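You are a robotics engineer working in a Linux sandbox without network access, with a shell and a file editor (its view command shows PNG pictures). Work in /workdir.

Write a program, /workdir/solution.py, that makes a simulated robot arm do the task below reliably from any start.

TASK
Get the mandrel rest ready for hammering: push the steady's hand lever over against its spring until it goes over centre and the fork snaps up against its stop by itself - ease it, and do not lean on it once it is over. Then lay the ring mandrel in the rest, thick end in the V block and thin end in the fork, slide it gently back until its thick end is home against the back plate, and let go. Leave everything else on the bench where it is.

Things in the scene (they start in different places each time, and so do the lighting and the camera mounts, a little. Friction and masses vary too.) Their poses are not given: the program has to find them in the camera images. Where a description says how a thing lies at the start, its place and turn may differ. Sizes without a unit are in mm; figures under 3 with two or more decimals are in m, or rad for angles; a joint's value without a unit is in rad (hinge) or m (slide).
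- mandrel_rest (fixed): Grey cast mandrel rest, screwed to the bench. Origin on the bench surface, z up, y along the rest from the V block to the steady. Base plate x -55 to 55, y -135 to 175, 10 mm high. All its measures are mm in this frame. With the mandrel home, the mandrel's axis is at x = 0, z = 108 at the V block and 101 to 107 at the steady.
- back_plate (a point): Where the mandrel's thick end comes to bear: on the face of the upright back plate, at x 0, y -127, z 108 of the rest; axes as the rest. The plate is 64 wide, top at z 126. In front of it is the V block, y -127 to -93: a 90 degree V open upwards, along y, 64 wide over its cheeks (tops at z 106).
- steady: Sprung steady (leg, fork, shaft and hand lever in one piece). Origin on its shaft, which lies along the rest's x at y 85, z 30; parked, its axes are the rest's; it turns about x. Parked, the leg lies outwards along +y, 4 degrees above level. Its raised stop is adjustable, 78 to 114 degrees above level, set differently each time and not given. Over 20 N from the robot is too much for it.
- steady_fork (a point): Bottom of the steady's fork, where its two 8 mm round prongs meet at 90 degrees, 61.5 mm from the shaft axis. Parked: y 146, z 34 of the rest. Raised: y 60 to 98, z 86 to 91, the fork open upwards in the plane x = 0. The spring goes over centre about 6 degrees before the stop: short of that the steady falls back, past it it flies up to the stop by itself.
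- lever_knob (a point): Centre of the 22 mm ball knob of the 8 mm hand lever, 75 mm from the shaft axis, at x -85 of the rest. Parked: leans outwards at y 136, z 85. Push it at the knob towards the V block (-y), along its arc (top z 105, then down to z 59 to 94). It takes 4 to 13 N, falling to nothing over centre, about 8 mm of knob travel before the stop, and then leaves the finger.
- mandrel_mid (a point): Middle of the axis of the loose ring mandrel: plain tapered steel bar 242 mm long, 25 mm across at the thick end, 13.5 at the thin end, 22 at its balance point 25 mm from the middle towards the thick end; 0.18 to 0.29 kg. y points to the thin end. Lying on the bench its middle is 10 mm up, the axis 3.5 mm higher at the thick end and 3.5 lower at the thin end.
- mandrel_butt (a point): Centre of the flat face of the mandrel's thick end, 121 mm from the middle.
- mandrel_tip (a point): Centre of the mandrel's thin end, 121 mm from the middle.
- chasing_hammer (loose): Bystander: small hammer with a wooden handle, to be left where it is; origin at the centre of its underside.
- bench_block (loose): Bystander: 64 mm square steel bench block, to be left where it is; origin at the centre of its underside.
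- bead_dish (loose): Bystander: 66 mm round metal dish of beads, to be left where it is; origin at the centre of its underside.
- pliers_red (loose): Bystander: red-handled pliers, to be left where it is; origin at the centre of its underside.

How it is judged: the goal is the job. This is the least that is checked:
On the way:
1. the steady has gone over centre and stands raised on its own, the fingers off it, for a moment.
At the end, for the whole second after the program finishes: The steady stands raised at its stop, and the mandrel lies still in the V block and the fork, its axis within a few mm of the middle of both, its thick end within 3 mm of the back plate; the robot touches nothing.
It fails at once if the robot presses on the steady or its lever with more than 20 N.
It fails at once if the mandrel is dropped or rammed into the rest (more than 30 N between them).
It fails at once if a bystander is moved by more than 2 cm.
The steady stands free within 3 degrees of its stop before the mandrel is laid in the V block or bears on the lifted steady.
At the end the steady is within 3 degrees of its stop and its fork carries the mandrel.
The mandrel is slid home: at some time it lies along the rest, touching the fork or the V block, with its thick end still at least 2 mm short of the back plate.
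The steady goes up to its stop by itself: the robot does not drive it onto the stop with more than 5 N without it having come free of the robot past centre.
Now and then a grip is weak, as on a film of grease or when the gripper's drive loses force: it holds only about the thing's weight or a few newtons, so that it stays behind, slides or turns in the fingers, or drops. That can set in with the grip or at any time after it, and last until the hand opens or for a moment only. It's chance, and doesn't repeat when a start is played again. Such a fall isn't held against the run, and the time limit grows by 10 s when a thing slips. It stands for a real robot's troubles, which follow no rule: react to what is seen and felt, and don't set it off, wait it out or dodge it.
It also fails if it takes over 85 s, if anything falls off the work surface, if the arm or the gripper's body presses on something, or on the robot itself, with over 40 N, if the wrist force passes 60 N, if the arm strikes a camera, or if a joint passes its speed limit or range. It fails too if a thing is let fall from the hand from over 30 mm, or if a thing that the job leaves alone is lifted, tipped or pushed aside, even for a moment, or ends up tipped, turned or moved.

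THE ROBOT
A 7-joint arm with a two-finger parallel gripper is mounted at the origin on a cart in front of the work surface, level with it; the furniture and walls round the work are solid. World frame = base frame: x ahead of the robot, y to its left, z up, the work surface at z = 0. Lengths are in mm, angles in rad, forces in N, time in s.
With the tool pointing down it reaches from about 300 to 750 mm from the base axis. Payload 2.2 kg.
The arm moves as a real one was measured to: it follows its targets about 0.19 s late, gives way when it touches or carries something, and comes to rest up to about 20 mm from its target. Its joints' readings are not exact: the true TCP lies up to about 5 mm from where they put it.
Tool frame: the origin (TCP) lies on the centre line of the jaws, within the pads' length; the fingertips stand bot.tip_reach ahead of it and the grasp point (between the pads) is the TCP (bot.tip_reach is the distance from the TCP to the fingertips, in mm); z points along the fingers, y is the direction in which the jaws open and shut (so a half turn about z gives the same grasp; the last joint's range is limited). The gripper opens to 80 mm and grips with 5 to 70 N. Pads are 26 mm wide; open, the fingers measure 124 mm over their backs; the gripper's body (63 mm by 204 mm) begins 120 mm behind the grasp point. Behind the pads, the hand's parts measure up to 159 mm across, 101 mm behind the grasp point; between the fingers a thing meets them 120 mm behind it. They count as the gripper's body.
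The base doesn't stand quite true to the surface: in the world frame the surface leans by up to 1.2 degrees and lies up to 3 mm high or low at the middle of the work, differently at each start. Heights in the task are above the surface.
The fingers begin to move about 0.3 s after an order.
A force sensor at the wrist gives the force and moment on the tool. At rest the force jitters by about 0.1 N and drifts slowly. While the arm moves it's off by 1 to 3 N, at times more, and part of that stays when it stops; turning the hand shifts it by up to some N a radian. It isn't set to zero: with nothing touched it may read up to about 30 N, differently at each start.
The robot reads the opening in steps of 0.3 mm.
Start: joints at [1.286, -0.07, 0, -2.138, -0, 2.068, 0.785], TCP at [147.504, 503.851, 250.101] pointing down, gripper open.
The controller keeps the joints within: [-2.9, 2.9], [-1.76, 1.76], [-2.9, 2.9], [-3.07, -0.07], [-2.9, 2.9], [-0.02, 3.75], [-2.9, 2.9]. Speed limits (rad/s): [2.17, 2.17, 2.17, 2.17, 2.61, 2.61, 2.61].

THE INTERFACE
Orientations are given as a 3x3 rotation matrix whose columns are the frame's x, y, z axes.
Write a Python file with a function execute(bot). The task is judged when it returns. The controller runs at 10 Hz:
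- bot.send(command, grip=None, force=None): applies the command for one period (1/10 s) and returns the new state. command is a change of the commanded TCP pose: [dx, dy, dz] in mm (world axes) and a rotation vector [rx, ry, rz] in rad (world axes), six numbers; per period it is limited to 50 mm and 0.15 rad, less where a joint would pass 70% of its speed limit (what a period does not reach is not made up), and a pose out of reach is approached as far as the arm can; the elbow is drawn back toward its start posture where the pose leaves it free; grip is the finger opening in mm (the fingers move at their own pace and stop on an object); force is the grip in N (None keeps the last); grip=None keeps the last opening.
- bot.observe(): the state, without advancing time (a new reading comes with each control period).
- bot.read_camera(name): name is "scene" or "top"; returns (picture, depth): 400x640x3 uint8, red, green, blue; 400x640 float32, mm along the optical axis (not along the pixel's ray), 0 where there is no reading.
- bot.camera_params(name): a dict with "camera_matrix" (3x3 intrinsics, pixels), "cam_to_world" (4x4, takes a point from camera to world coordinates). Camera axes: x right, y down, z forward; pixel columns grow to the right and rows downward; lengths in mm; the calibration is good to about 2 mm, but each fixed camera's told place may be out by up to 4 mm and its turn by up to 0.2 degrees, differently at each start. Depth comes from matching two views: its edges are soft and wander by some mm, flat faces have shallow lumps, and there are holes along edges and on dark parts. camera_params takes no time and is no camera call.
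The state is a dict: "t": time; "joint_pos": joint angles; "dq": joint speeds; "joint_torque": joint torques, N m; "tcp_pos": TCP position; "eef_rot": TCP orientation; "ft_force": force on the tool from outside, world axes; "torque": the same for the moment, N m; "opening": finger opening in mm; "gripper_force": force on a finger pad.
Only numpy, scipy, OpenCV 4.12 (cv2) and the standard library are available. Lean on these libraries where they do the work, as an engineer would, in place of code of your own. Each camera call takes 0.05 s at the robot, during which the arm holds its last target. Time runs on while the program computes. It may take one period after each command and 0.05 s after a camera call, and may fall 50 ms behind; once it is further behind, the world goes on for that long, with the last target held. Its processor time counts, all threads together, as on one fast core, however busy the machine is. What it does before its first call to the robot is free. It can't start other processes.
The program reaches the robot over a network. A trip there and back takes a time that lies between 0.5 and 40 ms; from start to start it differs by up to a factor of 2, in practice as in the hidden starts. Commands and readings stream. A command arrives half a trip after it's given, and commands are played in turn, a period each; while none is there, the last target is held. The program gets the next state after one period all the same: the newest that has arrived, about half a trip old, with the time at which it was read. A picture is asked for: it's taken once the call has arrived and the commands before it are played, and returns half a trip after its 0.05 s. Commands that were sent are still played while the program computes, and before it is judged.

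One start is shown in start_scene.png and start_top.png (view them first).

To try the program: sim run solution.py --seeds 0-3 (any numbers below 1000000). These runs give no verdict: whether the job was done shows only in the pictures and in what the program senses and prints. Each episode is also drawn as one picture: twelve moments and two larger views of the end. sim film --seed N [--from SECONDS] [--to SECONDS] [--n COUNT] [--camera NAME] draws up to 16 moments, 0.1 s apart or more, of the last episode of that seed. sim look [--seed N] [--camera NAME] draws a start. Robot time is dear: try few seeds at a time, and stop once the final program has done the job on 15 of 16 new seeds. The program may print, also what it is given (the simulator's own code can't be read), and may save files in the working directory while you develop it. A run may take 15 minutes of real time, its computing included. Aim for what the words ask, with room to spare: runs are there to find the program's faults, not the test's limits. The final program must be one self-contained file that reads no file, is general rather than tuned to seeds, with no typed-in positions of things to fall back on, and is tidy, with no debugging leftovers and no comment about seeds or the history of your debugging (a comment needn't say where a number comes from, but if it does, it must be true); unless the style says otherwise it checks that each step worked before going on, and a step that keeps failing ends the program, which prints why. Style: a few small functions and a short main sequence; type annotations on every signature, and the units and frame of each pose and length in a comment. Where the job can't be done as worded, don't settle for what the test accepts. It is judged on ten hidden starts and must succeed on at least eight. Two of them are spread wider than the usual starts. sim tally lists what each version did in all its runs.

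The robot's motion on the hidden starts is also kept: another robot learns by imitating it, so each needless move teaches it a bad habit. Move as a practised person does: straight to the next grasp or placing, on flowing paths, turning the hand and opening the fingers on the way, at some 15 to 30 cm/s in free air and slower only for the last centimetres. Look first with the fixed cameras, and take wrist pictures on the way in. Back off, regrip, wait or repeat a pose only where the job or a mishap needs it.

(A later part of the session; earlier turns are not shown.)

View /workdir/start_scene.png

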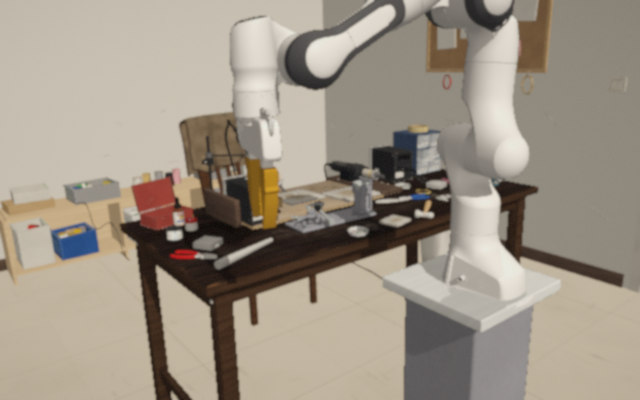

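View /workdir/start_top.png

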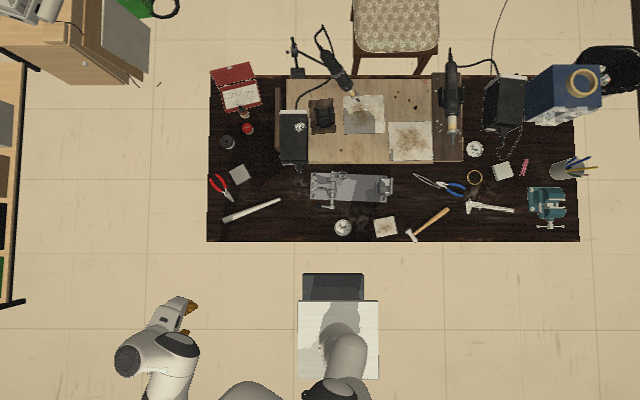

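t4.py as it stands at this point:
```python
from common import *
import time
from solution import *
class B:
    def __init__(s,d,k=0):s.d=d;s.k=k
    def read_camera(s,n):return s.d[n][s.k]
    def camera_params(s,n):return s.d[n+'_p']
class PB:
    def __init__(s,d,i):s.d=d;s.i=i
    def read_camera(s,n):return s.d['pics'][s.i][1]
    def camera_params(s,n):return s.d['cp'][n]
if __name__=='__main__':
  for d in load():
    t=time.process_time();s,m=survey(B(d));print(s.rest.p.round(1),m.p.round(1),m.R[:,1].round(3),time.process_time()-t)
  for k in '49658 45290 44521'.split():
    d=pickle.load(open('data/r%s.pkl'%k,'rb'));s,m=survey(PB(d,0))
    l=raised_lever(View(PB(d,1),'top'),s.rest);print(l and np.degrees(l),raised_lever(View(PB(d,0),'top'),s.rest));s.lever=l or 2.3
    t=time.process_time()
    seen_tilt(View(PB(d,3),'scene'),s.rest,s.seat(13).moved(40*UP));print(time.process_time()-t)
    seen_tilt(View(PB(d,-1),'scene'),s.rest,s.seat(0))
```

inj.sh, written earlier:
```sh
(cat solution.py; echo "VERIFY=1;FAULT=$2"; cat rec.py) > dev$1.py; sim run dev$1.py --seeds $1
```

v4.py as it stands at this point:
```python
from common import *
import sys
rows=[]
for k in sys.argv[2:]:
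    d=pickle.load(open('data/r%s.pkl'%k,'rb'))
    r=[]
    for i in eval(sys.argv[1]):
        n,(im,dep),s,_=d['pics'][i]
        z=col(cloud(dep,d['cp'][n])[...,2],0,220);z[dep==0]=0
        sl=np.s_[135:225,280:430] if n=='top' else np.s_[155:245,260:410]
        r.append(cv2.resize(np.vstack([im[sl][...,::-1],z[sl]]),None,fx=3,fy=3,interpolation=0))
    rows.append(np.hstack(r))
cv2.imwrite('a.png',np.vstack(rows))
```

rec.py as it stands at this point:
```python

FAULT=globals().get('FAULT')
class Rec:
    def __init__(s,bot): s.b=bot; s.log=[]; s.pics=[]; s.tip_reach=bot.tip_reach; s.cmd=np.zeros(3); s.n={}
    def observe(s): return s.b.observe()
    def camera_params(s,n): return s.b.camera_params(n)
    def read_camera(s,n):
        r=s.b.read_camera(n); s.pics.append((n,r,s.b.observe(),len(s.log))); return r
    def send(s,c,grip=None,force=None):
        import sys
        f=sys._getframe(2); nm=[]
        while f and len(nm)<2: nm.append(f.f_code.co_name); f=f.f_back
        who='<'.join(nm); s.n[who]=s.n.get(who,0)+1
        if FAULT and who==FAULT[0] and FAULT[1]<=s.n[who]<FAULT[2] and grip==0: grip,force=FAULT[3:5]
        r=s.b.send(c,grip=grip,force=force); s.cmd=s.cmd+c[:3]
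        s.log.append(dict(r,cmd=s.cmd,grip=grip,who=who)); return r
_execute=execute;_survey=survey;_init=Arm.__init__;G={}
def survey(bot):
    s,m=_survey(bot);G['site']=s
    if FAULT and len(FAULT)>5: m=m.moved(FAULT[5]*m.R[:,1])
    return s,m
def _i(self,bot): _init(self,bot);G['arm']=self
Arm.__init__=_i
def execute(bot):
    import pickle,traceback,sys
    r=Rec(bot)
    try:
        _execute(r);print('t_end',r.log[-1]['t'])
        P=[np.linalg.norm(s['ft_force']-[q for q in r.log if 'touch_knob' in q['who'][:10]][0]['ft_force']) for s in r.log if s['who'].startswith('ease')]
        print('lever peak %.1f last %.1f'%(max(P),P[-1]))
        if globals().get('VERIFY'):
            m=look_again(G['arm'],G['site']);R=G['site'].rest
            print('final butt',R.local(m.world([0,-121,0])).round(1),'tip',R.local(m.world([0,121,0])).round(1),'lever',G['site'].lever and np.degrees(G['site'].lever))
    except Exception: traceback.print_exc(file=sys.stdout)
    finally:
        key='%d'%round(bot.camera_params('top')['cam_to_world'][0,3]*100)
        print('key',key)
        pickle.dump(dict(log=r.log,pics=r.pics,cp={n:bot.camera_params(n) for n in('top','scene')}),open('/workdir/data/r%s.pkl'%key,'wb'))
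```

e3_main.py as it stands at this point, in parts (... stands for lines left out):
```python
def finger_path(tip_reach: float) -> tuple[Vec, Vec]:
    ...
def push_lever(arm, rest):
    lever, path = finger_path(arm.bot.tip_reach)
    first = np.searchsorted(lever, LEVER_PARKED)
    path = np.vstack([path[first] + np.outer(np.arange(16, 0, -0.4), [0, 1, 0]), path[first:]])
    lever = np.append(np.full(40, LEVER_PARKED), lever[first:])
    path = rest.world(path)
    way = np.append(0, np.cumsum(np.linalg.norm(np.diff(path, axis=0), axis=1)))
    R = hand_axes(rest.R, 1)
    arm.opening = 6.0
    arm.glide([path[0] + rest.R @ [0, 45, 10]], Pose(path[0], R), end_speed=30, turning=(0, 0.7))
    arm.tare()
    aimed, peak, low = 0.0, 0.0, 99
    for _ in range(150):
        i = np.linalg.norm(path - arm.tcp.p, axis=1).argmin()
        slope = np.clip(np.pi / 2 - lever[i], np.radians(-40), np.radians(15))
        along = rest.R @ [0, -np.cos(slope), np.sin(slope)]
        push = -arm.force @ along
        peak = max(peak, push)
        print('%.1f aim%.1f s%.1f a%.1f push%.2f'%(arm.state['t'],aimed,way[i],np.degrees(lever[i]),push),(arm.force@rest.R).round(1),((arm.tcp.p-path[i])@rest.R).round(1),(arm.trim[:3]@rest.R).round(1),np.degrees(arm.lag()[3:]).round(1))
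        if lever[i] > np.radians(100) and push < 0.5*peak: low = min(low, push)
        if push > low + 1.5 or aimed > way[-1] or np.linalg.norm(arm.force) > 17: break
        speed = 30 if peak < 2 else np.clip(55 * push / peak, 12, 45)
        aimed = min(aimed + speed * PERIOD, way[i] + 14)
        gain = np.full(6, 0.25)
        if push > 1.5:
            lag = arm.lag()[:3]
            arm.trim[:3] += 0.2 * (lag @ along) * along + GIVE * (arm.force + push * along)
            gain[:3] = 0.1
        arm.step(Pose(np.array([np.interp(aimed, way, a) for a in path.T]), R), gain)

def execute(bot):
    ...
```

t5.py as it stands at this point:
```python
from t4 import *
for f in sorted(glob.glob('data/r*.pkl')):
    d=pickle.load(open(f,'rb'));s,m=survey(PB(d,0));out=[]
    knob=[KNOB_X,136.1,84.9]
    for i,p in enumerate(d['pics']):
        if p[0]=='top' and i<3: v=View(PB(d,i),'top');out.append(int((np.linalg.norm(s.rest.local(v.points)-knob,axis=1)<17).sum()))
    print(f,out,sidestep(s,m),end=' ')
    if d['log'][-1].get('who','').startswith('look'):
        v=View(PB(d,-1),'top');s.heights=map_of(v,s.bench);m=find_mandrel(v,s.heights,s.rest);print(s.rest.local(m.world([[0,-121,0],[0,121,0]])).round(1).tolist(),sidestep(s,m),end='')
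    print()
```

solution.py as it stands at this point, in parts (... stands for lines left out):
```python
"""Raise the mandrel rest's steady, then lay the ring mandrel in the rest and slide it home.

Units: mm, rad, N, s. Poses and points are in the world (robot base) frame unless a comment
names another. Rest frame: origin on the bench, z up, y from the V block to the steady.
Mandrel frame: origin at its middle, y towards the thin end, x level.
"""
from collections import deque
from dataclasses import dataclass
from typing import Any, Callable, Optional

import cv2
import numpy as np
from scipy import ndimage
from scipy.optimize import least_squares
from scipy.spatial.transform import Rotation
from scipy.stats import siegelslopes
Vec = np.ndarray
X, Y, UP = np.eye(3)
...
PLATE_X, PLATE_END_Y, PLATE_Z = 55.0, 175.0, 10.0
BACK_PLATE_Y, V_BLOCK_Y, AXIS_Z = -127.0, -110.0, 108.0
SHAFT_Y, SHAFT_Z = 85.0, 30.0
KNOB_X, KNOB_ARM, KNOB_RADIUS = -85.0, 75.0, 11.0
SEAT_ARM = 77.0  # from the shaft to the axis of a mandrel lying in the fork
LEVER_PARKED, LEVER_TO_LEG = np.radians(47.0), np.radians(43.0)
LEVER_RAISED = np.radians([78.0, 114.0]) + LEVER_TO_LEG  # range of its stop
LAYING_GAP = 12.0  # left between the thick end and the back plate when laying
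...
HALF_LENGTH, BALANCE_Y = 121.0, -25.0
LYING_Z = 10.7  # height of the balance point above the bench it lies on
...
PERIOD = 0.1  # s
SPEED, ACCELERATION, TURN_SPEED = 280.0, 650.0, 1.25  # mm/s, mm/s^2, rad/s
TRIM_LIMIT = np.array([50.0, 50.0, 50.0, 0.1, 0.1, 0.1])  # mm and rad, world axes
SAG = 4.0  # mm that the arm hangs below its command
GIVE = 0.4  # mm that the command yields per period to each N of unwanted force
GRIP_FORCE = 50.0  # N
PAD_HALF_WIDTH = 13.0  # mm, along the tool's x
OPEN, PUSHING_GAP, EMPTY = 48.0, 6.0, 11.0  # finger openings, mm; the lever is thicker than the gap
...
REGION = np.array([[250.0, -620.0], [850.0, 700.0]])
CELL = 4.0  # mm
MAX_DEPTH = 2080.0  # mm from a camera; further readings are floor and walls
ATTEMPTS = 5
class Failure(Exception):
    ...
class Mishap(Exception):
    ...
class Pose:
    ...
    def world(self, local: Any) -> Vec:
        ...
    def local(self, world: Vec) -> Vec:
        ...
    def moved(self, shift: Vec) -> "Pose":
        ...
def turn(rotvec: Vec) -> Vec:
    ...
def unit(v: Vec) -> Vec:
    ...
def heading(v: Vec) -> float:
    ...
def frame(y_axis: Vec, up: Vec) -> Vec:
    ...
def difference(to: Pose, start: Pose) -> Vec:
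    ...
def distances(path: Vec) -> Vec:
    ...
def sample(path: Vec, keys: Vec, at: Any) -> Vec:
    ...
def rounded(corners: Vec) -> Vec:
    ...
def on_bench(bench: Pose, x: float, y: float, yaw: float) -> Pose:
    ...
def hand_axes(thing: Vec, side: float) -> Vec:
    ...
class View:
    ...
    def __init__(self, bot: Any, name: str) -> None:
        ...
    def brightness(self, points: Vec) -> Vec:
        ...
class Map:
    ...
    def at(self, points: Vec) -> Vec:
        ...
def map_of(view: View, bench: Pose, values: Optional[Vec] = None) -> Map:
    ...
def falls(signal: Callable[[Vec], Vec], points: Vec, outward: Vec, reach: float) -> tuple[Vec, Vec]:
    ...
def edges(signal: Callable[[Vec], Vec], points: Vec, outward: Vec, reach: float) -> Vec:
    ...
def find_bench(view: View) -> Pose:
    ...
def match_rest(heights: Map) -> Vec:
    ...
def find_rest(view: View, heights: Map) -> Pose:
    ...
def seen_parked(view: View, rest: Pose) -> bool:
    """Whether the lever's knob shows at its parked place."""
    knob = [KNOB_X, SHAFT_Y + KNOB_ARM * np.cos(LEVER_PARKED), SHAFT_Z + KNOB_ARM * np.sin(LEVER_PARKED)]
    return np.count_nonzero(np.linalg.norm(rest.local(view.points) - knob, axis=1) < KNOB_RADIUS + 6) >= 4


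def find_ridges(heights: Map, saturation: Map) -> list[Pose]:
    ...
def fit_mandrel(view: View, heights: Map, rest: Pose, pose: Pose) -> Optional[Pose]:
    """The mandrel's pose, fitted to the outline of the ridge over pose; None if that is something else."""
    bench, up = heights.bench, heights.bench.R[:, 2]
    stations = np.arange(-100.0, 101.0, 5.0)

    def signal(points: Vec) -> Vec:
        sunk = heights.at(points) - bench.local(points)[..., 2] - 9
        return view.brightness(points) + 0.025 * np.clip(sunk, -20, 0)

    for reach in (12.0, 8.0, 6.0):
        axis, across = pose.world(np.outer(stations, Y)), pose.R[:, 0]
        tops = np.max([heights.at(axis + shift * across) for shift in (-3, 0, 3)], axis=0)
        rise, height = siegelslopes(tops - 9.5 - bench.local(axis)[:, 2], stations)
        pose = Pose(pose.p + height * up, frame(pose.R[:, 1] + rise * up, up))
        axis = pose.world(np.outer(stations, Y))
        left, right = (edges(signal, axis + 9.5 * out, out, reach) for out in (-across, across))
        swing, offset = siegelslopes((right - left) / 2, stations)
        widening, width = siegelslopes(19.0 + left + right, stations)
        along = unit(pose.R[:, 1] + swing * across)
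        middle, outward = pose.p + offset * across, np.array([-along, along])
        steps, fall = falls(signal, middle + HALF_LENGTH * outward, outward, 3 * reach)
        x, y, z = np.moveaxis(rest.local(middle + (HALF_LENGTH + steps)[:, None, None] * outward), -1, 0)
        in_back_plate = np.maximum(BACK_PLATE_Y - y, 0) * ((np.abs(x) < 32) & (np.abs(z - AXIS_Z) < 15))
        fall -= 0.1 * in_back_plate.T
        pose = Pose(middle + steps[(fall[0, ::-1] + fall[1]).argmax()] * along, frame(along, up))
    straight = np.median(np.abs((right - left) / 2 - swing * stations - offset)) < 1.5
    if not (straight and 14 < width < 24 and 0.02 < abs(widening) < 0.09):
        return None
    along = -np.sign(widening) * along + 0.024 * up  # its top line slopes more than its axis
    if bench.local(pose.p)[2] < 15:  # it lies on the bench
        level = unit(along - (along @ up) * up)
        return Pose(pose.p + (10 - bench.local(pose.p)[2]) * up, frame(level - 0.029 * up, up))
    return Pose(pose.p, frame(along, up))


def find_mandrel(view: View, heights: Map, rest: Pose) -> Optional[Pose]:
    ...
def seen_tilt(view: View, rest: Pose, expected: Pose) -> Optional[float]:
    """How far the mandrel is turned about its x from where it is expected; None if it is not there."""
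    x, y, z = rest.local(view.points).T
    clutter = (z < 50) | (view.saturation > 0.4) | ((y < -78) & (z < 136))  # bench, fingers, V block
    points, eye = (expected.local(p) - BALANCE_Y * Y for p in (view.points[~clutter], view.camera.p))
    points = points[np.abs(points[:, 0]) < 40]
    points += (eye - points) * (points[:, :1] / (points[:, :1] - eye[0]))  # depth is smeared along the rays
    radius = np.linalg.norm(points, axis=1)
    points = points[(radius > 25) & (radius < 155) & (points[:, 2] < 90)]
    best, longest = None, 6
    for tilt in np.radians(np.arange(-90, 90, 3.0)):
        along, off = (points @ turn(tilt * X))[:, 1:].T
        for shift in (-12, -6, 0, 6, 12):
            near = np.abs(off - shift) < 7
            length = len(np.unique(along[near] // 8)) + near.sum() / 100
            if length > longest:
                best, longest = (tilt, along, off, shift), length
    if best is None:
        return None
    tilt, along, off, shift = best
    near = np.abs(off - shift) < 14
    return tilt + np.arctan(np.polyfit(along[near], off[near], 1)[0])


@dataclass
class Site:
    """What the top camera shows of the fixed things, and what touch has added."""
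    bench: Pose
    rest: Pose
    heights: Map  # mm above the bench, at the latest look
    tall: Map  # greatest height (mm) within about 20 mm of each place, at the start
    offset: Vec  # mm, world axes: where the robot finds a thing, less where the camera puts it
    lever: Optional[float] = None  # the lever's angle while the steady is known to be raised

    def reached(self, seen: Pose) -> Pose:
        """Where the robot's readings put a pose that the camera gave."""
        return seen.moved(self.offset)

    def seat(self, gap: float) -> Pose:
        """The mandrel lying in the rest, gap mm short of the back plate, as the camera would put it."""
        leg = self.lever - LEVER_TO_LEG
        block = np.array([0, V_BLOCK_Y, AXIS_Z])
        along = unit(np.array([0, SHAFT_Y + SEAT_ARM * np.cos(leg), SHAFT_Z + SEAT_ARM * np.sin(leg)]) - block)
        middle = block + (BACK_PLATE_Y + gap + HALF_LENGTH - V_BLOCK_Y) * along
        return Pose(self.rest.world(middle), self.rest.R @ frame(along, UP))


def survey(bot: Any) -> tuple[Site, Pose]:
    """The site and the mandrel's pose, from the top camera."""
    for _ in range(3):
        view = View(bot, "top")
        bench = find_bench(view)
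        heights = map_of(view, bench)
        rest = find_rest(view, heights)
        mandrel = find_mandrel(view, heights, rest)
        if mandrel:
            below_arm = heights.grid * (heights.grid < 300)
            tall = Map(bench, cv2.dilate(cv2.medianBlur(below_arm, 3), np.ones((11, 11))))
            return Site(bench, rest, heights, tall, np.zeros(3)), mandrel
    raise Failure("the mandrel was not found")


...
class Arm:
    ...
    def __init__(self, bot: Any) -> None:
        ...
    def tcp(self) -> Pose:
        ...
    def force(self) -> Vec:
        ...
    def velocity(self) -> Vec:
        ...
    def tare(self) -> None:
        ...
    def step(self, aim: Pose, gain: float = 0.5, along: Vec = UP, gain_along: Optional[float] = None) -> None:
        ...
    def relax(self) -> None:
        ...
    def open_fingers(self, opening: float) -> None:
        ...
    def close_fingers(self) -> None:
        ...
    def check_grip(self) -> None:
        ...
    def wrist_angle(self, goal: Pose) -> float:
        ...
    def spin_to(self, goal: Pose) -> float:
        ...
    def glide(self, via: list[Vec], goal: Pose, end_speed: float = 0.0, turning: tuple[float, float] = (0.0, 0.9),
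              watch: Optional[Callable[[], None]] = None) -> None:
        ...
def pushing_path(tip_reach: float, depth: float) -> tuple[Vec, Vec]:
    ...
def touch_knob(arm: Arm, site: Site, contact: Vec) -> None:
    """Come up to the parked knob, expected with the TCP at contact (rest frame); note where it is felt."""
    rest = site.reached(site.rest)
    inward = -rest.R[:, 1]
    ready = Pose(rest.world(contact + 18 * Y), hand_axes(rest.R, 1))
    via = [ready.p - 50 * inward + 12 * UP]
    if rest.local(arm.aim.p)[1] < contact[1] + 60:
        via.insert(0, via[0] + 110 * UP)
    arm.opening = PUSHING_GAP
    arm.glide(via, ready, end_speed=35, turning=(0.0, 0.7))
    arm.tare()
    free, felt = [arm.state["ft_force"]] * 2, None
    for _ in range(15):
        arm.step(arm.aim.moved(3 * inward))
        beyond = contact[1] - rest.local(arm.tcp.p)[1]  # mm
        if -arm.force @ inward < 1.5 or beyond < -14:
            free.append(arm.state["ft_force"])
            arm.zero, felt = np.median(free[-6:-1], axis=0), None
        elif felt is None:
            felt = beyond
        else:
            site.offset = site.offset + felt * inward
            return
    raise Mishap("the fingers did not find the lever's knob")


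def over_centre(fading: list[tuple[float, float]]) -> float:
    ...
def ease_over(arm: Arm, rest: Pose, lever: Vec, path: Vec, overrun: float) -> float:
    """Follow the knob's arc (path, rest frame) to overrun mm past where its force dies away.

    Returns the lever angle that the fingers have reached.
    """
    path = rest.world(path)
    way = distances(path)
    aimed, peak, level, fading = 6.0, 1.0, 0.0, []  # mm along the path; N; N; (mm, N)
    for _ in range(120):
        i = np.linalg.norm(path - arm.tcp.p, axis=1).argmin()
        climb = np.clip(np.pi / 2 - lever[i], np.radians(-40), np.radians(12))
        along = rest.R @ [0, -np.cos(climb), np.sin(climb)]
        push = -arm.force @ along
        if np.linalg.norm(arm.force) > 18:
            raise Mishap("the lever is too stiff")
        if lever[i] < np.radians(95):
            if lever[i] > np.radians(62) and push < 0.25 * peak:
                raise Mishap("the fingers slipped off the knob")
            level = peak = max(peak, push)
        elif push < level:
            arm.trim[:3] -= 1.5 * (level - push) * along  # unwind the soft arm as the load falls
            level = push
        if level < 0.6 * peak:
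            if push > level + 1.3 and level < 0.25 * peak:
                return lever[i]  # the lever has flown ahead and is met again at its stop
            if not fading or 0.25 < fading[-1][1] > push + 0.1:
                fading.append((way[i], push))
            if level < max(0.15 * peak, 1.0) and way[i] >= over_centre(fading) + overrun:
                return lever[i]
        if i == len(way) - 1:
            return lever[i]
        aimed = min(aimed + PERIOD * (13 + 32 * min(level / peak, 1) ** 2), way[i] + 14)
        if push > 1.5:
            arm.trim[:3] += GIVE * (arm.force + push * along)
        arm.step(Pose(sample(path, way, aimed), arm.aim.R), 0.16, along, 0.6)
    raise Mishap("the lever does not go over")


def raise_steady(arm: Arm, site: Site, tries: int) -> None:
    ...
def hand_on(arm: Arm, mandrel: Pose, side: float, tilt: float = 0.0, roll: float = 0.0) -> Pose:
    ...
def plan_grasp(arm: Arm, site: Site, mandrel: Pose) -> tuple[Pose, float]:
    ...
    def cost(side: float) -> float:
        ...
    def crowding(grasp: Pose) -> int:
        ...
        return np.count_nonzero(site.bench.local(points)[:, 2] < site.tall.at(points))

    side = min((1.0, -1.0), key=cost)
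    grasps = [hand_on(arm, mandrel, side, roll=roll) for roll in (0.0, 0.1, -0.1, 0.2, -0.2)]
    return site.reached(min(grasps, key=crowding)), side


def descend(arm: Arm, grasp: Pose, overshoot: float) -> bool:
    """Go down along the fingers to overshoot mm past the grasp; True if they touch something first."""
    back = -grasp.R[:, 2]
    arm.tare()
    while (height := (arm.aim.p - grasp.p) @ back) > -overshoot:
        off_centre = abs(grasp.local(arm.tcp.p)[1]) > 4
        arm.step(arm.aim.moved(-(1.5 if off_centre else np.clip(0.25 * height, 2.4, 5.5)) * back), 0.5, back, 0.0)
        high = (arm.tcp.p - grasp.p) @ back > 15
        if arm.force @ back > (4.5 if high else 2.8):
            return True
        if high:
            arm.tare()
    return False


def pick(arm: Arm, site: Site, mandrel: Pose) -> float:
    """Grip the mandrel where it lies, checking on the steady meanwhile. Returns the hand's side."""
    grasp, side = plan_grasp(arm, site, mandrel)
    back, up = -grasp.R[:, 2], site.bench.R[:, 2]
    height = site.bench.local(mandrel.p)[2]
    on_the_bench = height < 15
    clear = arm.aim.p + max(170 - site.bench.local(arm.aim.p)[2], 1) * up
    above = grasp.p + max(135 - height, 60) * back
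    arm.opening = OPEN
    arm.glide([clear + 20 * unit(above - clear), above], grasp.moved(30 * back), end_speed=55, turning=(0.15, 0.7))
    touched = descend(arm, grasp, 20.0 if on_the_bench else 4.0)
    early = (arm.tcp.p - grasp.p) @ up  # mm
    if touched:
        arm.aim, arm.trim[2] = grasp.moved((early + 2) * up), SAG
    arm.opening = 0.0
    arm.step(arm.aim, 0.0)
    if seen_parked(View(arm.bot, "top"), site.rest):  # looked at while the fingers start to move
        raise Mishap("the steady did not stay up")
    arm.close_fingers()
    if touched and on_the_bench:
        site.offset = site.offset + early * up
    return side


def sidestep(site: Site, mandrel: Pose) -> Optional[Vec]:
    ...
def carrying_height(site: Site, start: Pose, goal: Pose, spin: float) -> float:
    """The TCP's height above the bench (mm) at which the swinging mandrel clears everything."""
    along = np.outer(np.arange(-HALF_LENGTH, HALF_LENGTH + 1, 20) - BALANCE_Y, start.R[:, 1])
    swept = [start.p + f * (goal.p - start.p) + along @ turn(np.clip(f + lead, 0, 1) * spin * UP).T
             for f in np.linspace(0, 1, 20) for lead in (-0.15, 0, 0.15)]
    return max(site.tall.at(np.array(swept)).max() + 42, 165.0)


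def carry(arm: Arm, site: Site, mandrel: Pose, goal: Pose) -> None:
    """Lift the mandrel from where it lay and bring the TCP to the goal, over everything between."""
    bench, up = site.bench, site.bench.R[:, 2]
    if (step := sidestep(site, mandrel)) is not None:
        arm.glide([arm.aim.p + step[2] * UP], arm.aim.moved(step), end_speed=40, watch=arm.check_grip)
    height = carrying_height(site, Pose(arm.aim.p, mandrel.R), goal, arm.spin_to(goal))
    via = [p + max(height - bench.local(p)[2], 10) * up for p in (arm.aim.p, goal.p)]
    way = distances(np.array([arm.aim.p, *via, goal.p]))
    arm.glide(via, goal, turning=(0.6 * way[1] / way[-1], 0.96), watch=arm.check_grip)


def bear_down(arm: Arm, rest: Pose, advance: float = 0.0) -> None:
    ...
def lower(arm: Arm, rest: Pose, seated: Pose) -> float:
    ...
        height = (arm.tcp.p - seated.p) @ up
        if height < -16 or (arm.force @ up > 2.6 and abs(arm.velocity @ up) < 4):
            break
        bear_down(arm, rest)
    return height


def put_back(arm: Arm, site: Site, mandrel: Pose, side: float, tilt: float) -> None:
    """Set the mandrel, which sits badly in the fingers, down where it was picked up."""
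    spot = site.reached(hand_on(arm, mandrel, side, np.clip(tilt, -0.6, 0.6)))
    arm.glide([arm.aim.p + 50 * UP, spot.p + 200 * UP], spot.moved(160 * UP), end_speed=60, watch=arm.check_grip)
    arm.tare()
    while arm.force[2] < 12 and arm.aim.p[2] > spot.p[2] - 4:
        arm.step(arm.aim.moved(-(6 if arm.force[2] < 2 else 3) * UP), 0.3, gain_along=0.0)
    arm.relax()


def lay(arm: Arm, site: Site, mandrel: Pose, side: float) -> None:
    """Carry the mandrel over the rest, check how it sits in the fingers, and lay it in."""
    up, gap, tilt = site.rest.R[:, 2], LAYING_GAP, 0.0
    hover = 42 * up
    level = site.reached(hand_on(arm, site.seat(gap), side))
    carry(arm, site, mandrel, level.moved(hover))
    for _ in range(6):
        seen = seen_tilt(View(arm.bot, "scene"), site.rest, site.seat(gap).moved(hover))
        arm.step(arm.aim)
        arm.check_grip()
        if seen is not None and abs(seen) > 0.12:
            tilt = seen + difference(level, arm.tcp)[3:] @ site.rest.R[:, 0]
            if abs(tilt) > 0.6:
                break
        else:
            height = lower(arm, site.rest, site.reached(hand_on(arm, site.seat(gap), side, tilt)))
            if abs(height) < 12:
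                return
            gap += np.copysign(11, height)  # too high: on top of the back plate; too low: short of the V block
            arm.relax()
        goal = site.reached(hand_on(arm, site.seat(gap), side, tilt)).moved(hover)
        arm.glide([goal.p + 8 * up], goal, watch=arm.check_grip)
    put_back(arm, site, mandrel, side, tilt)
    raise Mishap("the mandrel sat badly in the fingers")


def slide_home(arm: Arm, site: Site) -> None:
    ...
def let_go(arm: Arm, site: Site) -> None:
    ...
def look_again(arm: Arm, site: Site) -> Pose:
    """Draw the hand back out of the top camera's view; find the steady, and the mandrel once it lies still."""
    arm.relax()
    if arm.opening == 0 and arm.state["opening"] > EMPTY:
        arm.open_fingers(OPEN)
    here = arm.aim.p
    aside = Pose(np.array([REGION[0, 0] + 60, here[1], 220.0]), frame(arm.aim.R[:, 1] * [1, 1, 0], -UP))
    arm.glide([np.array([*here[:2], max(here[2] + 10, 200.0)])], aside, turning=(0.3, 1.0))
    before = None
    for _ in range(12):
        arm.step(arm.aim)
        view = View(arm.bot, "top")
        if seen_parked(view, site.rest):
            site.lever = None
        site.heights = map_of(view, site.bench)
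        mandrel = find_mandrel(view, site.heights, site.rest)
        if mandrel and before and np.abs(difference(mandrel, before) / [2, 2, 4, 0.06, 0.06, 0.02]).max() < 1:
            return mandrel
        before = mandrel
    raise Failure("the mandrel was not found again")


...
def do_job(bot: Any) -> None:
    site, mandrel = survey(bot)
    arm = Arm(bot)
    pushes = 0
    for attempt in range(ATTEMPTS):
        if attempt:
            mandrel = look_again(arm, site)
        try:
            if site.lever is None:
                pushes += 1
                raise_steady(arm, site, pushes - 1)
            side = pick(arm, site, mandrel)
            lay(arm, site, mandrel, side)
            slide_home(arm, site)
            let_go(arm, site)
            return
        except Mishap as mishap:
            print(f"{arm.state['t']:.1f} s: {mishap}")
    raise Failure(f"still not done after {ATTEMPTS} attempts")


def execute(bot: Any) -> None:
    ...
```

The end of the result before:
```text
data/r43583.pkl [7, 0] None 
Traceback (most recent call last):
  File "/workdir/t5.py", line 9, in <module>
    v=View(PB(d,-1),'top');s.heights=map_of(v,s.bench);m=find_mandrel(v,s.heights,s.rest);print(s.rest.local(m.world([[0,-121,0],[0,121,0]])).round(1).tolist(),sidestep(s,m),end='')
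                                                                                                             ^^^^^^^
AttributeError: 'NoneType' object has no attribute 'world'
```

```bash
cd /workdir; export OMP_NUM_THREADS=1 OPENBLAS_NUM_THREADS=1; cat > t6.py <<'E'
from t4 import *
src=open('solution.py').read().replace("    straight = np","    print('   ',np.round([widening,width,np.median(np.abs((right - left) / 2 - swing * stations - offset))],3),rest.local(pose.world([[0,-121,0],[0,121,0]])).round().tolist())\n    straight = np")
exec(src.replace('from dataclasses','from dataclasses'))
for k in '43583 48908 48088 44012'.split():
    d=pickle.load(open('data/r%s.pkl'%k,'rb'));s,m=survey(PB(d,0))
    for i in (-1,-2):
        print(k);v=View(PB(d,i),'top');find_mandrel(v,map_of(v,s.bench),s.rest)
E
python3 t6.py | head -70; sed -i "s/if d\['log'\]\[-1\].*/if 0:/" t5.py; python3 t5.py
```

```text
    [-0.05 17.75  0.25] [[-139.0, 143.0, 16.0], [-178.0, 381.0, 6.0]]
43583
    [-0.018 14.335  0.75 ] [[-0.0, -125.0, 113.0], [4.0, 117.0, 98.0]]
    [6.0000e-03 1.3709e+01 8.1300e-01] [[0.0, -77.0, 115.0], [4.0, 163.0, 89.0]]
    [-0.017 14.165  0.848] [[-0.0, -125.0, 113.0], [4.0, 117.0, 98.0]]
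    [-2.0000e-03  1.8645e+01  1.6930e+00] [[-91.0, 75.0, 12.0], [132.0, 138.0, 82.0]]
    [1.0000e-03 1.8925e+01 1.0000e+00] [[15.0, -7.0, 122.0], [-15.0, 209.0, 15.0]]
    [1.1000e-02 1.5506e+01 1.1410e+00] [[-3.0, -127.0, 113.0], [9.0, 114.0, 96.0]]
    [-2.000e-03  2.001e+01  1.310e+00] [[-119.0, 68.0, 1.0], [103.0, 131.0, 74.0]]
    [8.0000e-03 1.8708e+01 2.1030e+00] [[-139.0, 34.0, -25.0], [65.0, 123.0, 69.0]]
    [-0.    18.     1.389] [[-92.0, 78.0, 12.0], [132.0, 138.0, 83.0]]
    [-0.021 17.639  1.576] [[-45.0, -200.0, 79.0], [19.0, 31.0, 118.0]]
    [1.200e-02 1.950e+01 1.062e+00] [[-331.0, 61.0, 521.0], [-289.0, -175.0, 553.0]]
    [ 0.029 18.05   1.891] [[340.0, -511.0, -9.0], [419.0, -740.0, -10.0]]
43583
    [-0.016 14.233  0.768] [[2.0, -124.0, 110.0], [2.0, 117.0, 101.0]]
    [1.2000e-02 1.2764e+01 7.5000e-01] [[3.0, -78.0, 112.0], [2.0, 163.0, 92.0]]
    [-9.0000e-03  1.3566e+01  1.0000e+00] [[2.0, -125.0, 111.0], [3.0, 117.0, 101.0]]
    [-2.0000e-03  1.7977e+01  1.0030e+00] [[-4.0, -128.0, 112.0], [12.0, 113.0, 93.0]]
    [3.0000e-03 1.8015e+01 1.8440e+00] [[-90.0, 78.0, 11.0], [134.0, 136.0, 82.0]]
    [ 0.026 13.975  0.681] [[4.0, -78.0, 112.0], [-1.0, 163.0, 92.0]]
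    [-2.1000e-02  2.3879e+01  1.3940e+00] [[-315.0, -20.0, 588.0], [-283.0, -188.0, 416.0]]
    [-0.053 18.157  0.5  ] [[-136.0, 495.0, 15.0], [-69.0, 263.0, 2.0]]
48908
    [-0.027 13.556  0.75 ] [[1.0, -126.0, 113.0], [0.0, 115.0, 97.0]]
    [-0.025 13.375  0.75 ] [[1.0, -126.0, 113.0], [1.0, 115.0, 96.0]]
    [8.0000e-03 1.3345e+01 5.0000e-01] [[2.0, -65.0, 110.0], [1.0, 176.0, 87.0]]
    [-0.025 13.125  0.912] [[1.0, -126.0, 113.0], [1.0, 115.0, 96.0]]
    [-1.3000e-02  2.0065e+01  1.5260e+00] [[-29.0, 229.0, -37.0], [7.0, 41.0, 111.0]]
    [-7.0000e-03  1.6467e+01  1.4310e+00] [[279.0, -319.0, -9.0], [330.0, -555.0, -10.0]]
    [ 0.    18.     2.083] [[270.0, -356.0, -9.0], [379.0, -572.0, -10.0]]
    [-0.034 16.481  1.5  ] [[268.0, -327.0, -9.0], [350.0, -554.0, -10.0]]
    [9.0000e-03 1.9547e+01 1.7500e+00] [[-34.0, -248.0, -42.0], [-0.0, -79.0, 128.0]]
    [6.0000e-03 1.8031e+01 1.5510e+00] [[-285.0, -60.0, 544.0], [-185.0, -72.0, 324.0]]
    [6.0000e-03 1.9202e+01 2.5940e+00] [[-93.0, 47.0, -19.0], [32.0, -151.0, 44.0]]
    [-9.0000e-03  1.8965e+01  1.9310e+00] [[-62.0, -72.0, 141.0], [86.0, -186.0, -13.0]]
48908
    [-0.045 13.725  0.25 ] [[-1.0, -126.0, 112.0], [0.0, 115.0, 96.0]]
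    [-0.04  13.969  0.25 ] [[-0.0, -126.0, 112.0], [0.0, 115.0, 96.0]]
    [-0.045 13.95   0.315] [[-0.0, -125.0, 113.0], [1.0, 116.0, 96.0]]
    [8.0000e-03 2.7792e+01 2.5000e-01] [[239.0, 65.0, 1.0], [210.0, 301.0, 46.0]]
    [-5.0000e-03  1.5714e+01  1.4300e+00] [[284.0, -325.0, -9.0], [328.0, -563.0, -10.0]]
    [-0.026 16.869  1.674] [[-14.0, -151.0, 113.0], [12.0, 88.0, 91.0]]
    [ 0.    15.5    0.804] [[278.0, -318.0, -9.0], [333.0, -554.0, -10.0]]
    [-2.0000e-03  1.8173e+01  1.9070e+00] [[-286.0, -94.0, 604.0], [-245.0, -142.0, 370.0]]
    [ 0.049 20.261  1.817] [[-93.0, 41.0, -10.0], [35.0, -144.0, 79.0]]
    [-0.    19.     2.392] [[269.0, -326.0, -9.0], [359.0, -550.0, -10.0]]
    [1.6000e-02 1.8722e+01 2.1390e+00] [[-288.0, -323.0, -10.0], [-194.0, -100.0, -9.0]]
    [1.5000e-02 2.0212e+01 1.6620e+00] [[-277.0, -313.0, -10.0], [-196.0, -85.0, -1.0]]
    [ 0.049 18.897  0.5  ] [[-162.0, 158.0, 5.0], [-182.0, 399.0, 16.0]]
48088
    [-0.022 15.225  1.   ] [[-1.0, -127.0, 112.0], [3.0, 115.0, 101.0]]
48088
    [-0.044 15.487  0.75 ] [[0.0, -127.0, 115.0], [1.0, 114.0, 98.0]]
    [ 0.059 18.893  0.25 ] [[-69.0, 158.0, 3.0], [-60.0, 400.0, 20.0]]
44012
    [-0.05 18.75  0.75] [[-92.0, -95.0, 15.0], [-60.0, 142.0, 49.0]]
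44012
    [-0.053 18.964  0.856] [[-92.0, -94.0, 15.0], [-61.0, 143.0, 52.0]]
data/r43583.pkl [7, 0] None 
data/r44012.pkl [10, 0, 0] None 
data/r44521.pkl [14, 0] None 
data/r44950.pkl [13, 0] None 
data/r45290.pkl [12, 0] None 
data/r45774.pkl [19, 0] None 
data/r46213.pkl [16, 0] None 
data/r46443.pkl [19, 0] None 
data/r47163.pkl [13, 0] None 
data/r47799.pkl [14, 0] None 
data/r48088.pkl [14, 0, 0] None 
data/r48908.pkl [16, 0] None 
data/r49161.pkl [17, 0] None 
data/r49658.pkl [19, 0] None
```

```bash
cd /workdir; export OMP_NUM_THREADS=1 OPENBLAS_NUM_THREADS=1; python3 - <<'E'
s=open('solution.py').read()
def rep(a,b):
    global s
    assert s.count(a)==1,(s.count(a),a)
    s=s.replace(a,b)
rep('''        sunk = heights.at(points) - bench.local(points)[..., 2] - 9
        return view.brightness(points) + 0.025 * np.clip(sunk, -20, 0)
''','''        """Brightness plus height, the latter as a share of the mandrel's own."""
        top = np.maximum(bench.local(points)[..., 2] + 9, 18)
        return view.brightness(points) + 0.5 * np.clip(heights.at(points) / top, 0, 1)
''')
rep('''offset)) < 1.5
    if not (straight and 14 < width < 24 and 0.02 < abs(widening) < 0.09):''','''offset)) < 1.25
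    if not (straight and 14 < width < 24 and 0.02 < abs(widening) < 0.09 and 3 < bench.local(pose.p)[2] < 140):''')
rep('< KNOB_RADIUS + 6) >= 4','< KNOB_RADIUS + 8) >= 3')
rep('''        if seen_parked(view, site.rest):
            site.lever = None
''','''        site.lever = None if seen_parked(view, site.rest) else site.lever or LEVER_RAISED.mean()
''')
open('solution.py','w').write(s)
E
python3 t6.py | head -70; sed -i 's/<17/<19/;s/if 0:/if f[6:11] in "43583 48908 48088 44012":/' t5.py; python3 t5.py
```

```text
    [-0.05 17.75  0.25] [[-139.0, 142.0, 16.0], [-178.0, 381.0, 6.0]]
43583
    [-0.044 15.68   0.771] [[-1.0, -123.0, 112.0], [2.0, 118.0, 99.0]]
43583
    [-0.028 14.575  0.5  ] [[-0.0, -124.0, 111.0], [1.0, 118.0, 101.0]]
    [-0.052 18.221  0.5  ] [[-136.0, 496.0, 15.0], [-69.0, 264.0, 2.0]]
48908
    [-0.032 15.273  0.408] [[-0.0, -125.0, 113.0], [1.0, 116.0, 96.0]]
48908
    [-0.04  15.518  0.25 ] [[-1.0, -126.0, 113.0], [1.0, 116.0, 96.0]]
    [ 0.05 19.    0.25] [[-162.0, 158.0, 5.0], [-182.0, 399.0, 16.0]]
48088
    [-0.05 17.25  0.5 ] [[-0.0, -126.0, 112.0], [1.0, 116.0, 101.0]]
48088
    [-0.05 16.25  0.5 ] [[-0.0, -125.0, 116.0], [1.0, 116.0, 96.0]]
    [ 0.058 19.114  0.25 ] [[-69.0, 158.0, 3.0], [-60.0, 400.0, 20.0]]
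44012
    [-0.05  19.     0.634] [[-93.0, -95.0, 16.0], [-60.0, 143.0, 49.0]]
44012
    [-0.051 19.243  0.75 ] [[-92.0, -94.0, 15.0], [-60.0, 143.0, 52.0]]
data/r43583.pkl [7, 0] None [[-0.8, -123.5, 109.4], [2.2, 118.4, 101.8]] None
data/r44012.pkl [10, 0, 0] None [[-92.6, -94.2, 12.9], [-59.7, 142.4, 51.5]] [29.64338614 -4.60552839  5.24241358]
data/r44521.pkl [16, 0] None 
data/r44950.pkl [15, 0] None 
data/r45290.pkl [14, 0] None 
data/r45774.pkl [19, 0] None 
data/r46213.pkl [18, 0] None 
data/r46443.pkl [19, 0] None 
data/r47163.pkl [15, 0] None 
data/r47799.pkl [14, 0] None 
data/r48088.pkl [14, 0, 0] None [[-0.0, -126.2, 109.2], [1.4, 115.7, 103.6]] None
data/r48908.pkl [17, 0] None [[-0.2, -125.1, 110.2], [1.5, 116.6, 99.2]] None
data/r49161.pkl [17, 0] None 
data/r49658.pkl [19, 0] None
```

```bash
cd /workdir; sed -i 's/14 < width < 24/13 < width < 24/' solution.py
python3 - <<'E'
s=open('rec.py').read()
s=s.replace("def _i(self","""def _wrap(n,f):
    g=globals()[n]
    def w(*a,**k):
        r=g(*a,**k);print(n,f(r,*a));return r
    globals()[n]=w
_wrap('touch_knob',lambda r,arm,site,c:site.offset.round(1))
_wrap('ease_over',lambda r,arm,*a:(round(np.degrees(r)),arm.force.round(1)))
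_wrap('descend',lambda r,arm,g,o:(r,g.local(arm.tcp.p).round(1),arm.force.round(1)))
_wrap('seen_tilt',lambda r,*a:r and round(np.degrees(r),1))
_wrap('lower',lambda r,*a:round(r,1))
_wrap('look_again',lambda m,arm,s:s.rest.local(m.world([[0,-121,0],[0,121,0]])).round(1).tolist())
_sh=slide_home
def slide_home(arm,site):
    p=arm.tcp.p;_sh(arm,site);print('slid %.1f'%np.linalg.norm(arm.tcp.p-p),(arm.force@site.rest.R).round(1),arm.state['opening'])
def _i(self""")
s=s.replace("            print('final butt'","            if 0: print('final butt'")
open('rec.py','w').write(s)
E
sh inj.sh 11 "('glide<carry',26,29,30,5)"; sh inj.sh 14 "('glide<carry',13,16,30,5)"; sh inj.sh 15 "('lower<lay',2,5,30,5)"; sh inj.sh 16 "('glide<carry',31,34,30,5)"
```

```text
seed 11: ran (73.17 s, 0.78 s of it while the program computed)
  peaks (forces smoothed over 0.04 s; joint_speed as a share of its limit): {'wrist_N': 19.95, 'joint_speed': 0.61}
  printed:
    touch_knob [-0.  -1.2  0. ]
    ease_over (144, array([-0.2,  0.1, -0. ]))
    descend (True, array([ 0.5,  2.4, -1.1]), array([-2.4, -1. ,  6.3]))
    15.4 s: the mandrel slipped out of the fingers
    look_again [[-22.6, -76.4, 28.1], [-90.4, 155.1, 47.2]]
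    descend (False, array([  5. ,  -3.7, -12.3]), array([ 2.8, -2.8,  1.3]))
    seen_tilt -15.8
    seen_tilt -9.1
    seen_tilt -2.1
    lower 16.6
    seen_tilt 3.0
    lower -16.9
    seen_tilt -48.5
    33.9 s: the mandrel sat badly in the fingers
    look_again [[-33.9, -62.1, 24.8], [-88.5, 158.3, 108.6]]
    touch_knob [-0.  -0.8  1.1]
    ease_over (144, array([-0.2, -0.6,  0.4]))
    descend (True, array([ -1. ,   0.4, -29.1]), array([-2.6, -1.7,  4.7]))
    47.6 s: the fingers did not close on the mandrel
    look_again [[-82.3, -97.7, 12.4], [-163.1, 130.3, 17.9]]
    descend (False, array([ -4. ,  -0.4, -11.1]), array([-0.6, -1.7,  1. ]))
    seen_tilt 0.8
    lower 5.2
    slid 15.5 [-0.8  8.1  4.3] 18.744
    seen_tilt -16.4
    61.3 s: the mandrel did not stay in the rest
    look_again [[2.1, -138.5, 123.7], [-1.5, 91.2, 47.4]]
    touch_knob [-0.  -0.4  1.1]
    69.6 s: the lever is too stiff
    giving up: still not done after 5 attempts
    t_end 69.6167
    lever peak 19.4 last 19.4
    look_again [[2.3, -138.0, 124.8], [-2.2, 91.1, 47.0]]
    key 44012
seed 11 drawn, picture: /workdir/pics/film_30_11.png
1 run
seed 14: ran (30.23 s, 0.45 s of it while the program computed)
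  peaks (forces smoothed over 0.04 s; joint_speed as a share of its limit): {'wrist_N': 8.45, 'joint_speed': 0.5}
  printed:
    touch_knob [ 1.1 -5.9  0.1]
    ease_over (141, array([-0.1, -0. ,  0. ]))
    descend (True, array([ 2.4,  3.2, -5.2]), array([-2.1, -0.5,  5.4]))
    14.1 s: the mandrel slipped out of the fingers
    look_again [[113.0, 205.1, 16.1], [-118.0, 277.0, 19.7]]
    descend (False, array([-0.1,  0. , -0.5]), array([-0. , -0.1, -0.1]))
    seen_tilt 2.3
    lower 3.3
    slid 7.3 [-1.6  7.6  6.1] 15.576
    seen_tilt 0.2
    done: the steady is up and the mandrel is home
    t_end 26.2667
    lever peak 7.9 last 0.5
    look_again [[-1.5, -126.5, 113.0], [4.4, 115.2, 103.0]]
    key 43611
seed 14 drawn, picture: /workdir/pics/film_31_14.png
1 run
seed 15: ran (21.98 s, 0.22 s of it while the program computed)
  peaks (forces smoothed over 0.04 s; joint_speed as a share of its limit): {'wrist_N': 8.21, 'joint_speed': 0.5}
  printed:
    touch_knob [-0.3 -1.4 -0. ]
    ease_over (143, array([ 0.5, -0.9,  0.5]))
    descend (True, array([0.1, 0.3, 1.2]), array([-2.4, -0.5,  5.6]))
    seen_tilt 0.3
    lower 5.7
    slid 16.4 [-0.8  8.1  5.8] 18.48
    seen_tilt 0.6
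    done: the steady is up and the mandrel is home
    t_end 18.3667
    lever peak 6.8 last 0.5
    look_again [[1.1, -124.2, 109.8], [1.6, 117.6, 99.7]]
    key 44638
seed 15 drawn, picture: /workdir/pics/film_32_15.png
1 run
seed 16: ran (20.67 s, 0.17 s of it while the program computed)
  peaks (forces smoothed over 0.04 s; joint_speed as a share of its limit): {'wrist_N': 8.08, 'joint_speed': 0.44}
  printed:
    touch_knob [ 0.2  3.1 -0. ]
    ease_over (120, array([ 0.1, -0.1,  0. ]))
    descend (True, array([-0.5, -0. , -5.2]), array([-2.4, -0.1,  6.6]))
    seen_tilt 2.7
    lower 3.7
    slid 15.2 [-2.2  7.7  3.9] 18.48
    seen_tilt 0.9
    done: the steady is up and the mandrel is home
    t_end 17.05
    lever peak 6.8 last 0.5
    look_again [[-0.3, -125.5, 109.8], [2.1, 116.4, 103.0]]
    key 45226
seed 16 drawn, picture: /workdir/pics/film_33_16.png
1 run
```

```bash
cd /workdir; export OMP_NUM_THREADS=1 OPENBLAS_NUM_THREADS=1; python3 - <<'E'
s=open('solution.py').read()
def rep(a,b):
    global s
    assert s.count(a)==1,(s.count(a),a)
    s=s.replace(a,b)
def block(a,b,new):
    global s
    i=s.index(a);j=s.index(b,i);s=s[:i]+new+s[j:]
block('def descend(','def pick(','''def descend(arm: Arm, grasp: Pose, lowest: float) -> bool:
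    """Go down along the fingers until the TCP is lowest mm above the grasp; True if they touch first."""
    back = -grasp.R[:, 2]
    arm.tare()
    for _ in range(40):
        stride = np.clip(0.25 * (arm.aim.p - grasp.p) @ back, 2.4, 5.5)
        off_centre = abs(grasp.local(arm.tcp.p)[1]) > 4
        arm.step(arm.aim.moved(-(1.5 if off_centre else stride) * back), 0.5, back, 0.0)
        height = (arm.tcp.p - grasp.p) @ back
        if arm.force @ back > (4.5 if height > 15 else 2.8):
            return True
        if height > 15:
            arm.tare()
        elif height < lowest:
            break
    return False


''')
rep('''    touched = descend(arm, grasp, 20.0 if on_the_bench else 4.0)
    early = (arm.tcp.p - grasp.p) @ up  # mm
    if touched:
        arm.aim, arm.trim[2] = grasp.moved((early + 2) * up), SAG
''','''    touched = descend(arm, grasp, -15.0 if on_the_bench else 1.5)
    early = (arm.tcp.p - grasp.p) @ up  # mm
    arm.aim, arm.trim[2] = grasp.moved((early + (2 if touched else -2)) * up), SAG
''')
rep('''    if seen_parked(View(arm.bot, "top"), site.rest):  # looked at while the fingers start to move
''','''    if site.lever and seen_parked(View(arm.bot, "top"), site.rest):  # while the fingers start to move
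''')
rep('for lead in (-0.15, 0, 0.15)','for lead in (0, 0.15, 0.3)')
rep('way[-1], 0.96)','way[-1], 0.82)')
rep('np.linalg.norm(arm.force) > 18','np.linalg.norm(arm.force) > 17')
block('def put_back(','    arm.tare()','''def put_back(arm: Arm, site: Site, mandrel: Pose, side: float, tilt: float = 0.0) -> None:
    """Take the held mandrel from its pose back to the free place where it first lay, and set it down."""
    spot = site.reached(hand_on(arm, site.first_place, side, np.clip(tilt, -0.6, 0.6)))
    carry(arm, site, mandrel, spot.moved((150 if tilt else 50) * UP))
''')
rep('''    offset: Vec  # mm, world''','''    first_place: Pose  # of the mandrel
    offset: Vec  # mm, world''')
rep("Site(bench, rest, heights, tall, np.zeros(3)), mandrel","Site(bench, rest, heights, tall, mandrel, np.zeros(3))")
rep('''-> tuple[Site, Pose]:
    """The site and the mandrel's pose, from the top camera."""''','''-> Site:
    """Find the bench, the rest and the mandrel with the top camera."""''')
rep('''    def seat(self''','''    def on_steady(self, mandrel: Pose) -> bool:
        """Whether a mandrel lies where the steady or its lever swings."""
        x, y, z = self.rest.local(mandrel.world(np.outer(np.linspace(-HALF_LENGTH, HALF_LENGTH, 25), Y))).T
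        return bool(((x > KNOB_X - 25) & (x < PLATE_X) & (np.abs(y - SHAFT_Y) < KNOB_ARM) & (z > 20)).any())

    def seat(self''')
rep('''        seen = seen_tilt(View(arm.bot, "scene"), site.rest, site.seat(gap).moved(hover))
        arm.step(arm.aim)
        arm.check_grip()
''','''        view = View(arm.bot, "scene")
        seen = seen_tilt(view, site.rest, site.seat(gap).moved(hover))
        arm.step(arm.aim)
        arm.check_grip()
        if seen_parked(view, site.rest):
            trouble = "the steady has been knocked back"
            break
''')
rep('''    hover = 42 * up
''','''    hover, trouble = 42 * up, "the mandrel sat badly in the fingers"
''')
rep('''    put_back(arm, site, mandrel, side, tilt)
    raise Mishap("the mandrel sat badly in the fingers")''','''    put_back(arm, site, site.seat(gap).moved(hover), side, tilt)
    raise Mishap(trouble)''')
rep('check how it sits in the fingers, and lay it in.','check the steady and how it sits in the fingers, and lay it in.')
block('    site, mandrel = survey(bot)','        except Mishap','''    site = survey(bot)
    arm = Arm(bot)
    pushes = 0
    for attempt in range(ATTEMPTS):
        mandrel = look_again(arm, site) if attempt else site.first_place
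        try:
            if site.lever is None:
                if site.on_steady(mandrel):
                    put_back(arm, site, mandrel, pick(arm, site, mandrel))
                    raise Mishap("the mandrel had to be taken off the parked steady")
                pushes += 1
                raise_steady(arm, site, pushes - 1)
            side = pick(arm, site, mandrel)
            lay(arm, site, mandrel, side)
            slide_home(arm, site)
            let_go(arm, site)
            return
''')
open('solution.py','w').write(s)
s=open('rec.py').read()
rep('''    s,m=_survey(bot);G['site']=s
    if FAULT and len(FAULT)>5: m=m.moved(FAULT[5]*m.R[:,1])
    return s,m''','''    s=_survey(bot);G['site']=s
    if FAULT and len(FAULT)>5: s.first_place=s.first_place.moved(FAULT[5]*s.first_place.R[:,1])
    return s''')
open('rec.py','w').write(s)
E
cat > t7.py <<'E'
from t4 import *
for f in sorted(glob.glob('data/r*.pkl')):
    d=pickle.load(open(f,'rb'));s=survey(PB(d,0))
    print(f,s.on_steady(s.first_place),[int((np.linalg.norm(s.rest.local(View(PB(d,i),'scene').points)-[KNOB_X,136.1,84.9],axis=1)<19).sum()) for i,p in enumerate(d['pics']) if p[0]=='scene'])
for d in load():
    s=survey(B(d));print(int((np.linalg.norm(s.rest.local(View(B(d),'scene').points)-[KNOB_X,136.1,84.9],axis=1)<19).sum()),end=' ')
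d=pickle.load(open('data/r44638.pkl','rb'));L=d['log']
print()
for a,b in zip(L,L[1:]): print('%s:%d'%(b['who'][:2] if a['who']!=b['who'] else '',np.linalg.norm(b['tcp_pos']-a['tcp_pos'])/(b['t']-a['t'])),end=' ')
E
python3 t7.py; sh inj.sh 11 "('glide<carry',26,29,30,5)"; sh inj.sh 17 "('glide<carry',3,45,0,5,-22)"; sh inj.sh 1 "('glide<carry',33,37,35,5)"
```

```text
data/r43583.pkl False [0, 0, 0, 0, 0, 0]
data/r43611.pkl False [0, 0]
data/r44012.pkl False [5, 6, 6, 5, 6, 5, 5]
data/r44521.pkl False [0, 0, 0]
data/r44638.pkl False [0, 0]
data/r44950.pkl False [0, 0, 0]
data/r45226.pkl False [0, 0]
data/r45290.pkl False [0, 0, 0]
data/r45774.pkl False [0, 0, 0]
data/r46213.pkl False [0, 0, 0]
data/r46443.pkl False [0, 0, 0]
data/r47163.pkl False [0, 0, 0]
data/r47799.pkl False [0, 0, 0]
data/r48088.pkl False [0, 0]
data/r48908.pkl False [0, 0]
data/r49161.pkl False [0, 0, 0]
data/r49658.pkl False [0, 0, 0]
7 12 5 3 14 8 13 14 
:3 :26 :77 :149 :226 :282 :305 :300 :287 :276 :271 :264 :264 :271 :277 :271 :262 :265 :271 :274 :272 :258 :228 :188 :148 :105 to:73 :49 :39 :37 :38 :42 :44 :44 :44 :10 :3 ea:4 :10 :19 :33 :35 :34 :41 :45 :44 :45 :45 :44 :44 :45 :46 :45 :45 :46 :47 :48 :44 :41 :39 :38 :34 :32 :28 :27 :27 :26 :25 :23 :19 :17 :16 :17 :19 :18 :15 gl:10 :9 :29 :71 :129 :182 :195 :199 :241 :266 :249 :207 :173 :185 :199 :184 :149 de:106 :70 :49 :41 :38 :35 :31 :28 :25 :23 :22 :22 :7 pi:0 cl:2 :2 :11 :2 :4 :0 gl:0 :0 :4 :32 :98 :188 :260 :280 :250 :195 :169 :221 :283 :303 :287 :254 :217 :183 :153 :127 :100 :74 la:41 lo:13 :4 :24 :44 :55 :57 :49 :36 :26 :20 :19 :11 be:7 :5 :3 be:3 :8 :26 :31 :26 :19 :16 :14 :14 :1 :0 :0 :0 :0 :0 :1 op:0 :3 :0 :2 :12 gl:11 :3 :6 :41 :101 :141 :139 :106 gl:54 :3 :20 :17 :66 :122 :194 :253 :286 :301 :299 :282 :251 :219 :187 :153 :118 :84 lo:56 :21 seed 11: ran (30.63 s, 0.38 s of it while the program computed)
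  peaks (forces smoothed over 0.04 s; joint_speed as a share of its limit): {'wrist_N': 8.4, 'joint_speed': 0.47}
  printed:
    touch_knob [-0.  -1.2  0. ]
    ease_over (143, array([-0.2, -0.4, -0.1]))
    descend (True, array([ 0.5,  2.5, -1.1]), array([-2.3, -1. ,  6.3]))
    15.4 s: the mandrel slipped out of the fingers
    look_again [[14.3, 53.5, 133.3], [-82.6, 230.6, -0.1]]
    descend (False, array([ 3. , -3.6, -0. ]), array([ 0.1, -0.1,  0.3]))
    seen_tilt 1.7
    lower 7.3
    slid 6.4 [0.4 7.6 4.2] 18.216000000000005
    seen_tilt 0.1
    done: the steady is up and the mandrel is home
    t_end 27.1
    lever peak 7.1 last 0.4
    look_again [[1.7, -126.9, 110.8], [1.6, 115.0, 105.0]]
    key 44012
seed 11 drawn, picture: /workdir/pics/film_34_11.png
1 run
seed 17: ran (39.25 s, 0.43 s of it while the program computed)
  peaks (forces smoothed over 0.04 s; joint_speed as a share of its limit): {'wrist_N': 10.03, 'joint_speed': 0.6}
  printed:
    touch_knob [-0.1 -2.  -0. ]
    ease_over (149, array([-0.1,  0. ,  0.6]))
    descend (True, array([-2.1,  2.1, -6.2]), array([-0.5, -1.3,  4.3]))
    seen_tilt -23.9
    seen_tilt -10.2
    seen_tilt -2.9
    lower -2.4
    slid 9.4 [-0.5  8.1  3.5] 20.064000000000004
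    seen_tilt 14.1
    23.4 s: the mandrel did not stay in the rest
    look_again [[2.6, -83.5, 20.4], [-0.1, 123.9, 145.0]]
    descend (False, array([ 0.1, -0.8,  0.7]), array([-0.4, -0.1,  0.3]))
    seen_tilt 4.7
    lower 7.9
    slid 19.3 [-1.3  7.7  4.7] 18.48
    seen_tilt 0.8
    done: the steady is up and the mandrel is home
    t_end 35.6583
    lever peak 9.6 last 1.0
    look_again [[1.0, -126.7, 110.1], [1.9, 115.1, 99.6]]
    key 46460
seed 17 drawn, picture: /workdir/pics/film_35_17.png
1 run
seed 1: ran (32.54 s, 0.44 s of it while the program computed)
  peaks (forces smoothed over 0.04 s; joint_speed as a share of its limit): {'wrist_N': 9.26, 'joint_speed': 0.57}
  printed:
    touch_knob [ 1.4 -6.2 -0. ]
    ease_over (150, array([-0.2,  0.2,  0.4]))
    descend (True, array([-0.5, -0.7, -7.4]), array([-1.8, -1. ,  6.2]))
    seen_tilt -34.4
    16.6 s: the mandrel slipped out of the fingers
    look_again [[-14.2, -31.5, 19.6], [16.1, 136.2, 191.4]]
    descend (False, array([-3.3, -1.2,  0.4]), array([-0. ,  0.5,  0.3]))
    seen_tilt 3.8
    lower 5.0
    slid 11.9 [-1.   8.1  4.4] 18.216000000000005
    seen_tilt 2.1
    done: the steady is up and the mandrel is home
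    t_end 29.2083
    lever peak 8.6 last 1.0
    look_again [[0.7, -126.3, 112.8], [0.5, 115.0, 94.2]]
    key 49658
seed 1 drawn, picture: /workdir/pics/film_36_1.png
1 run
```

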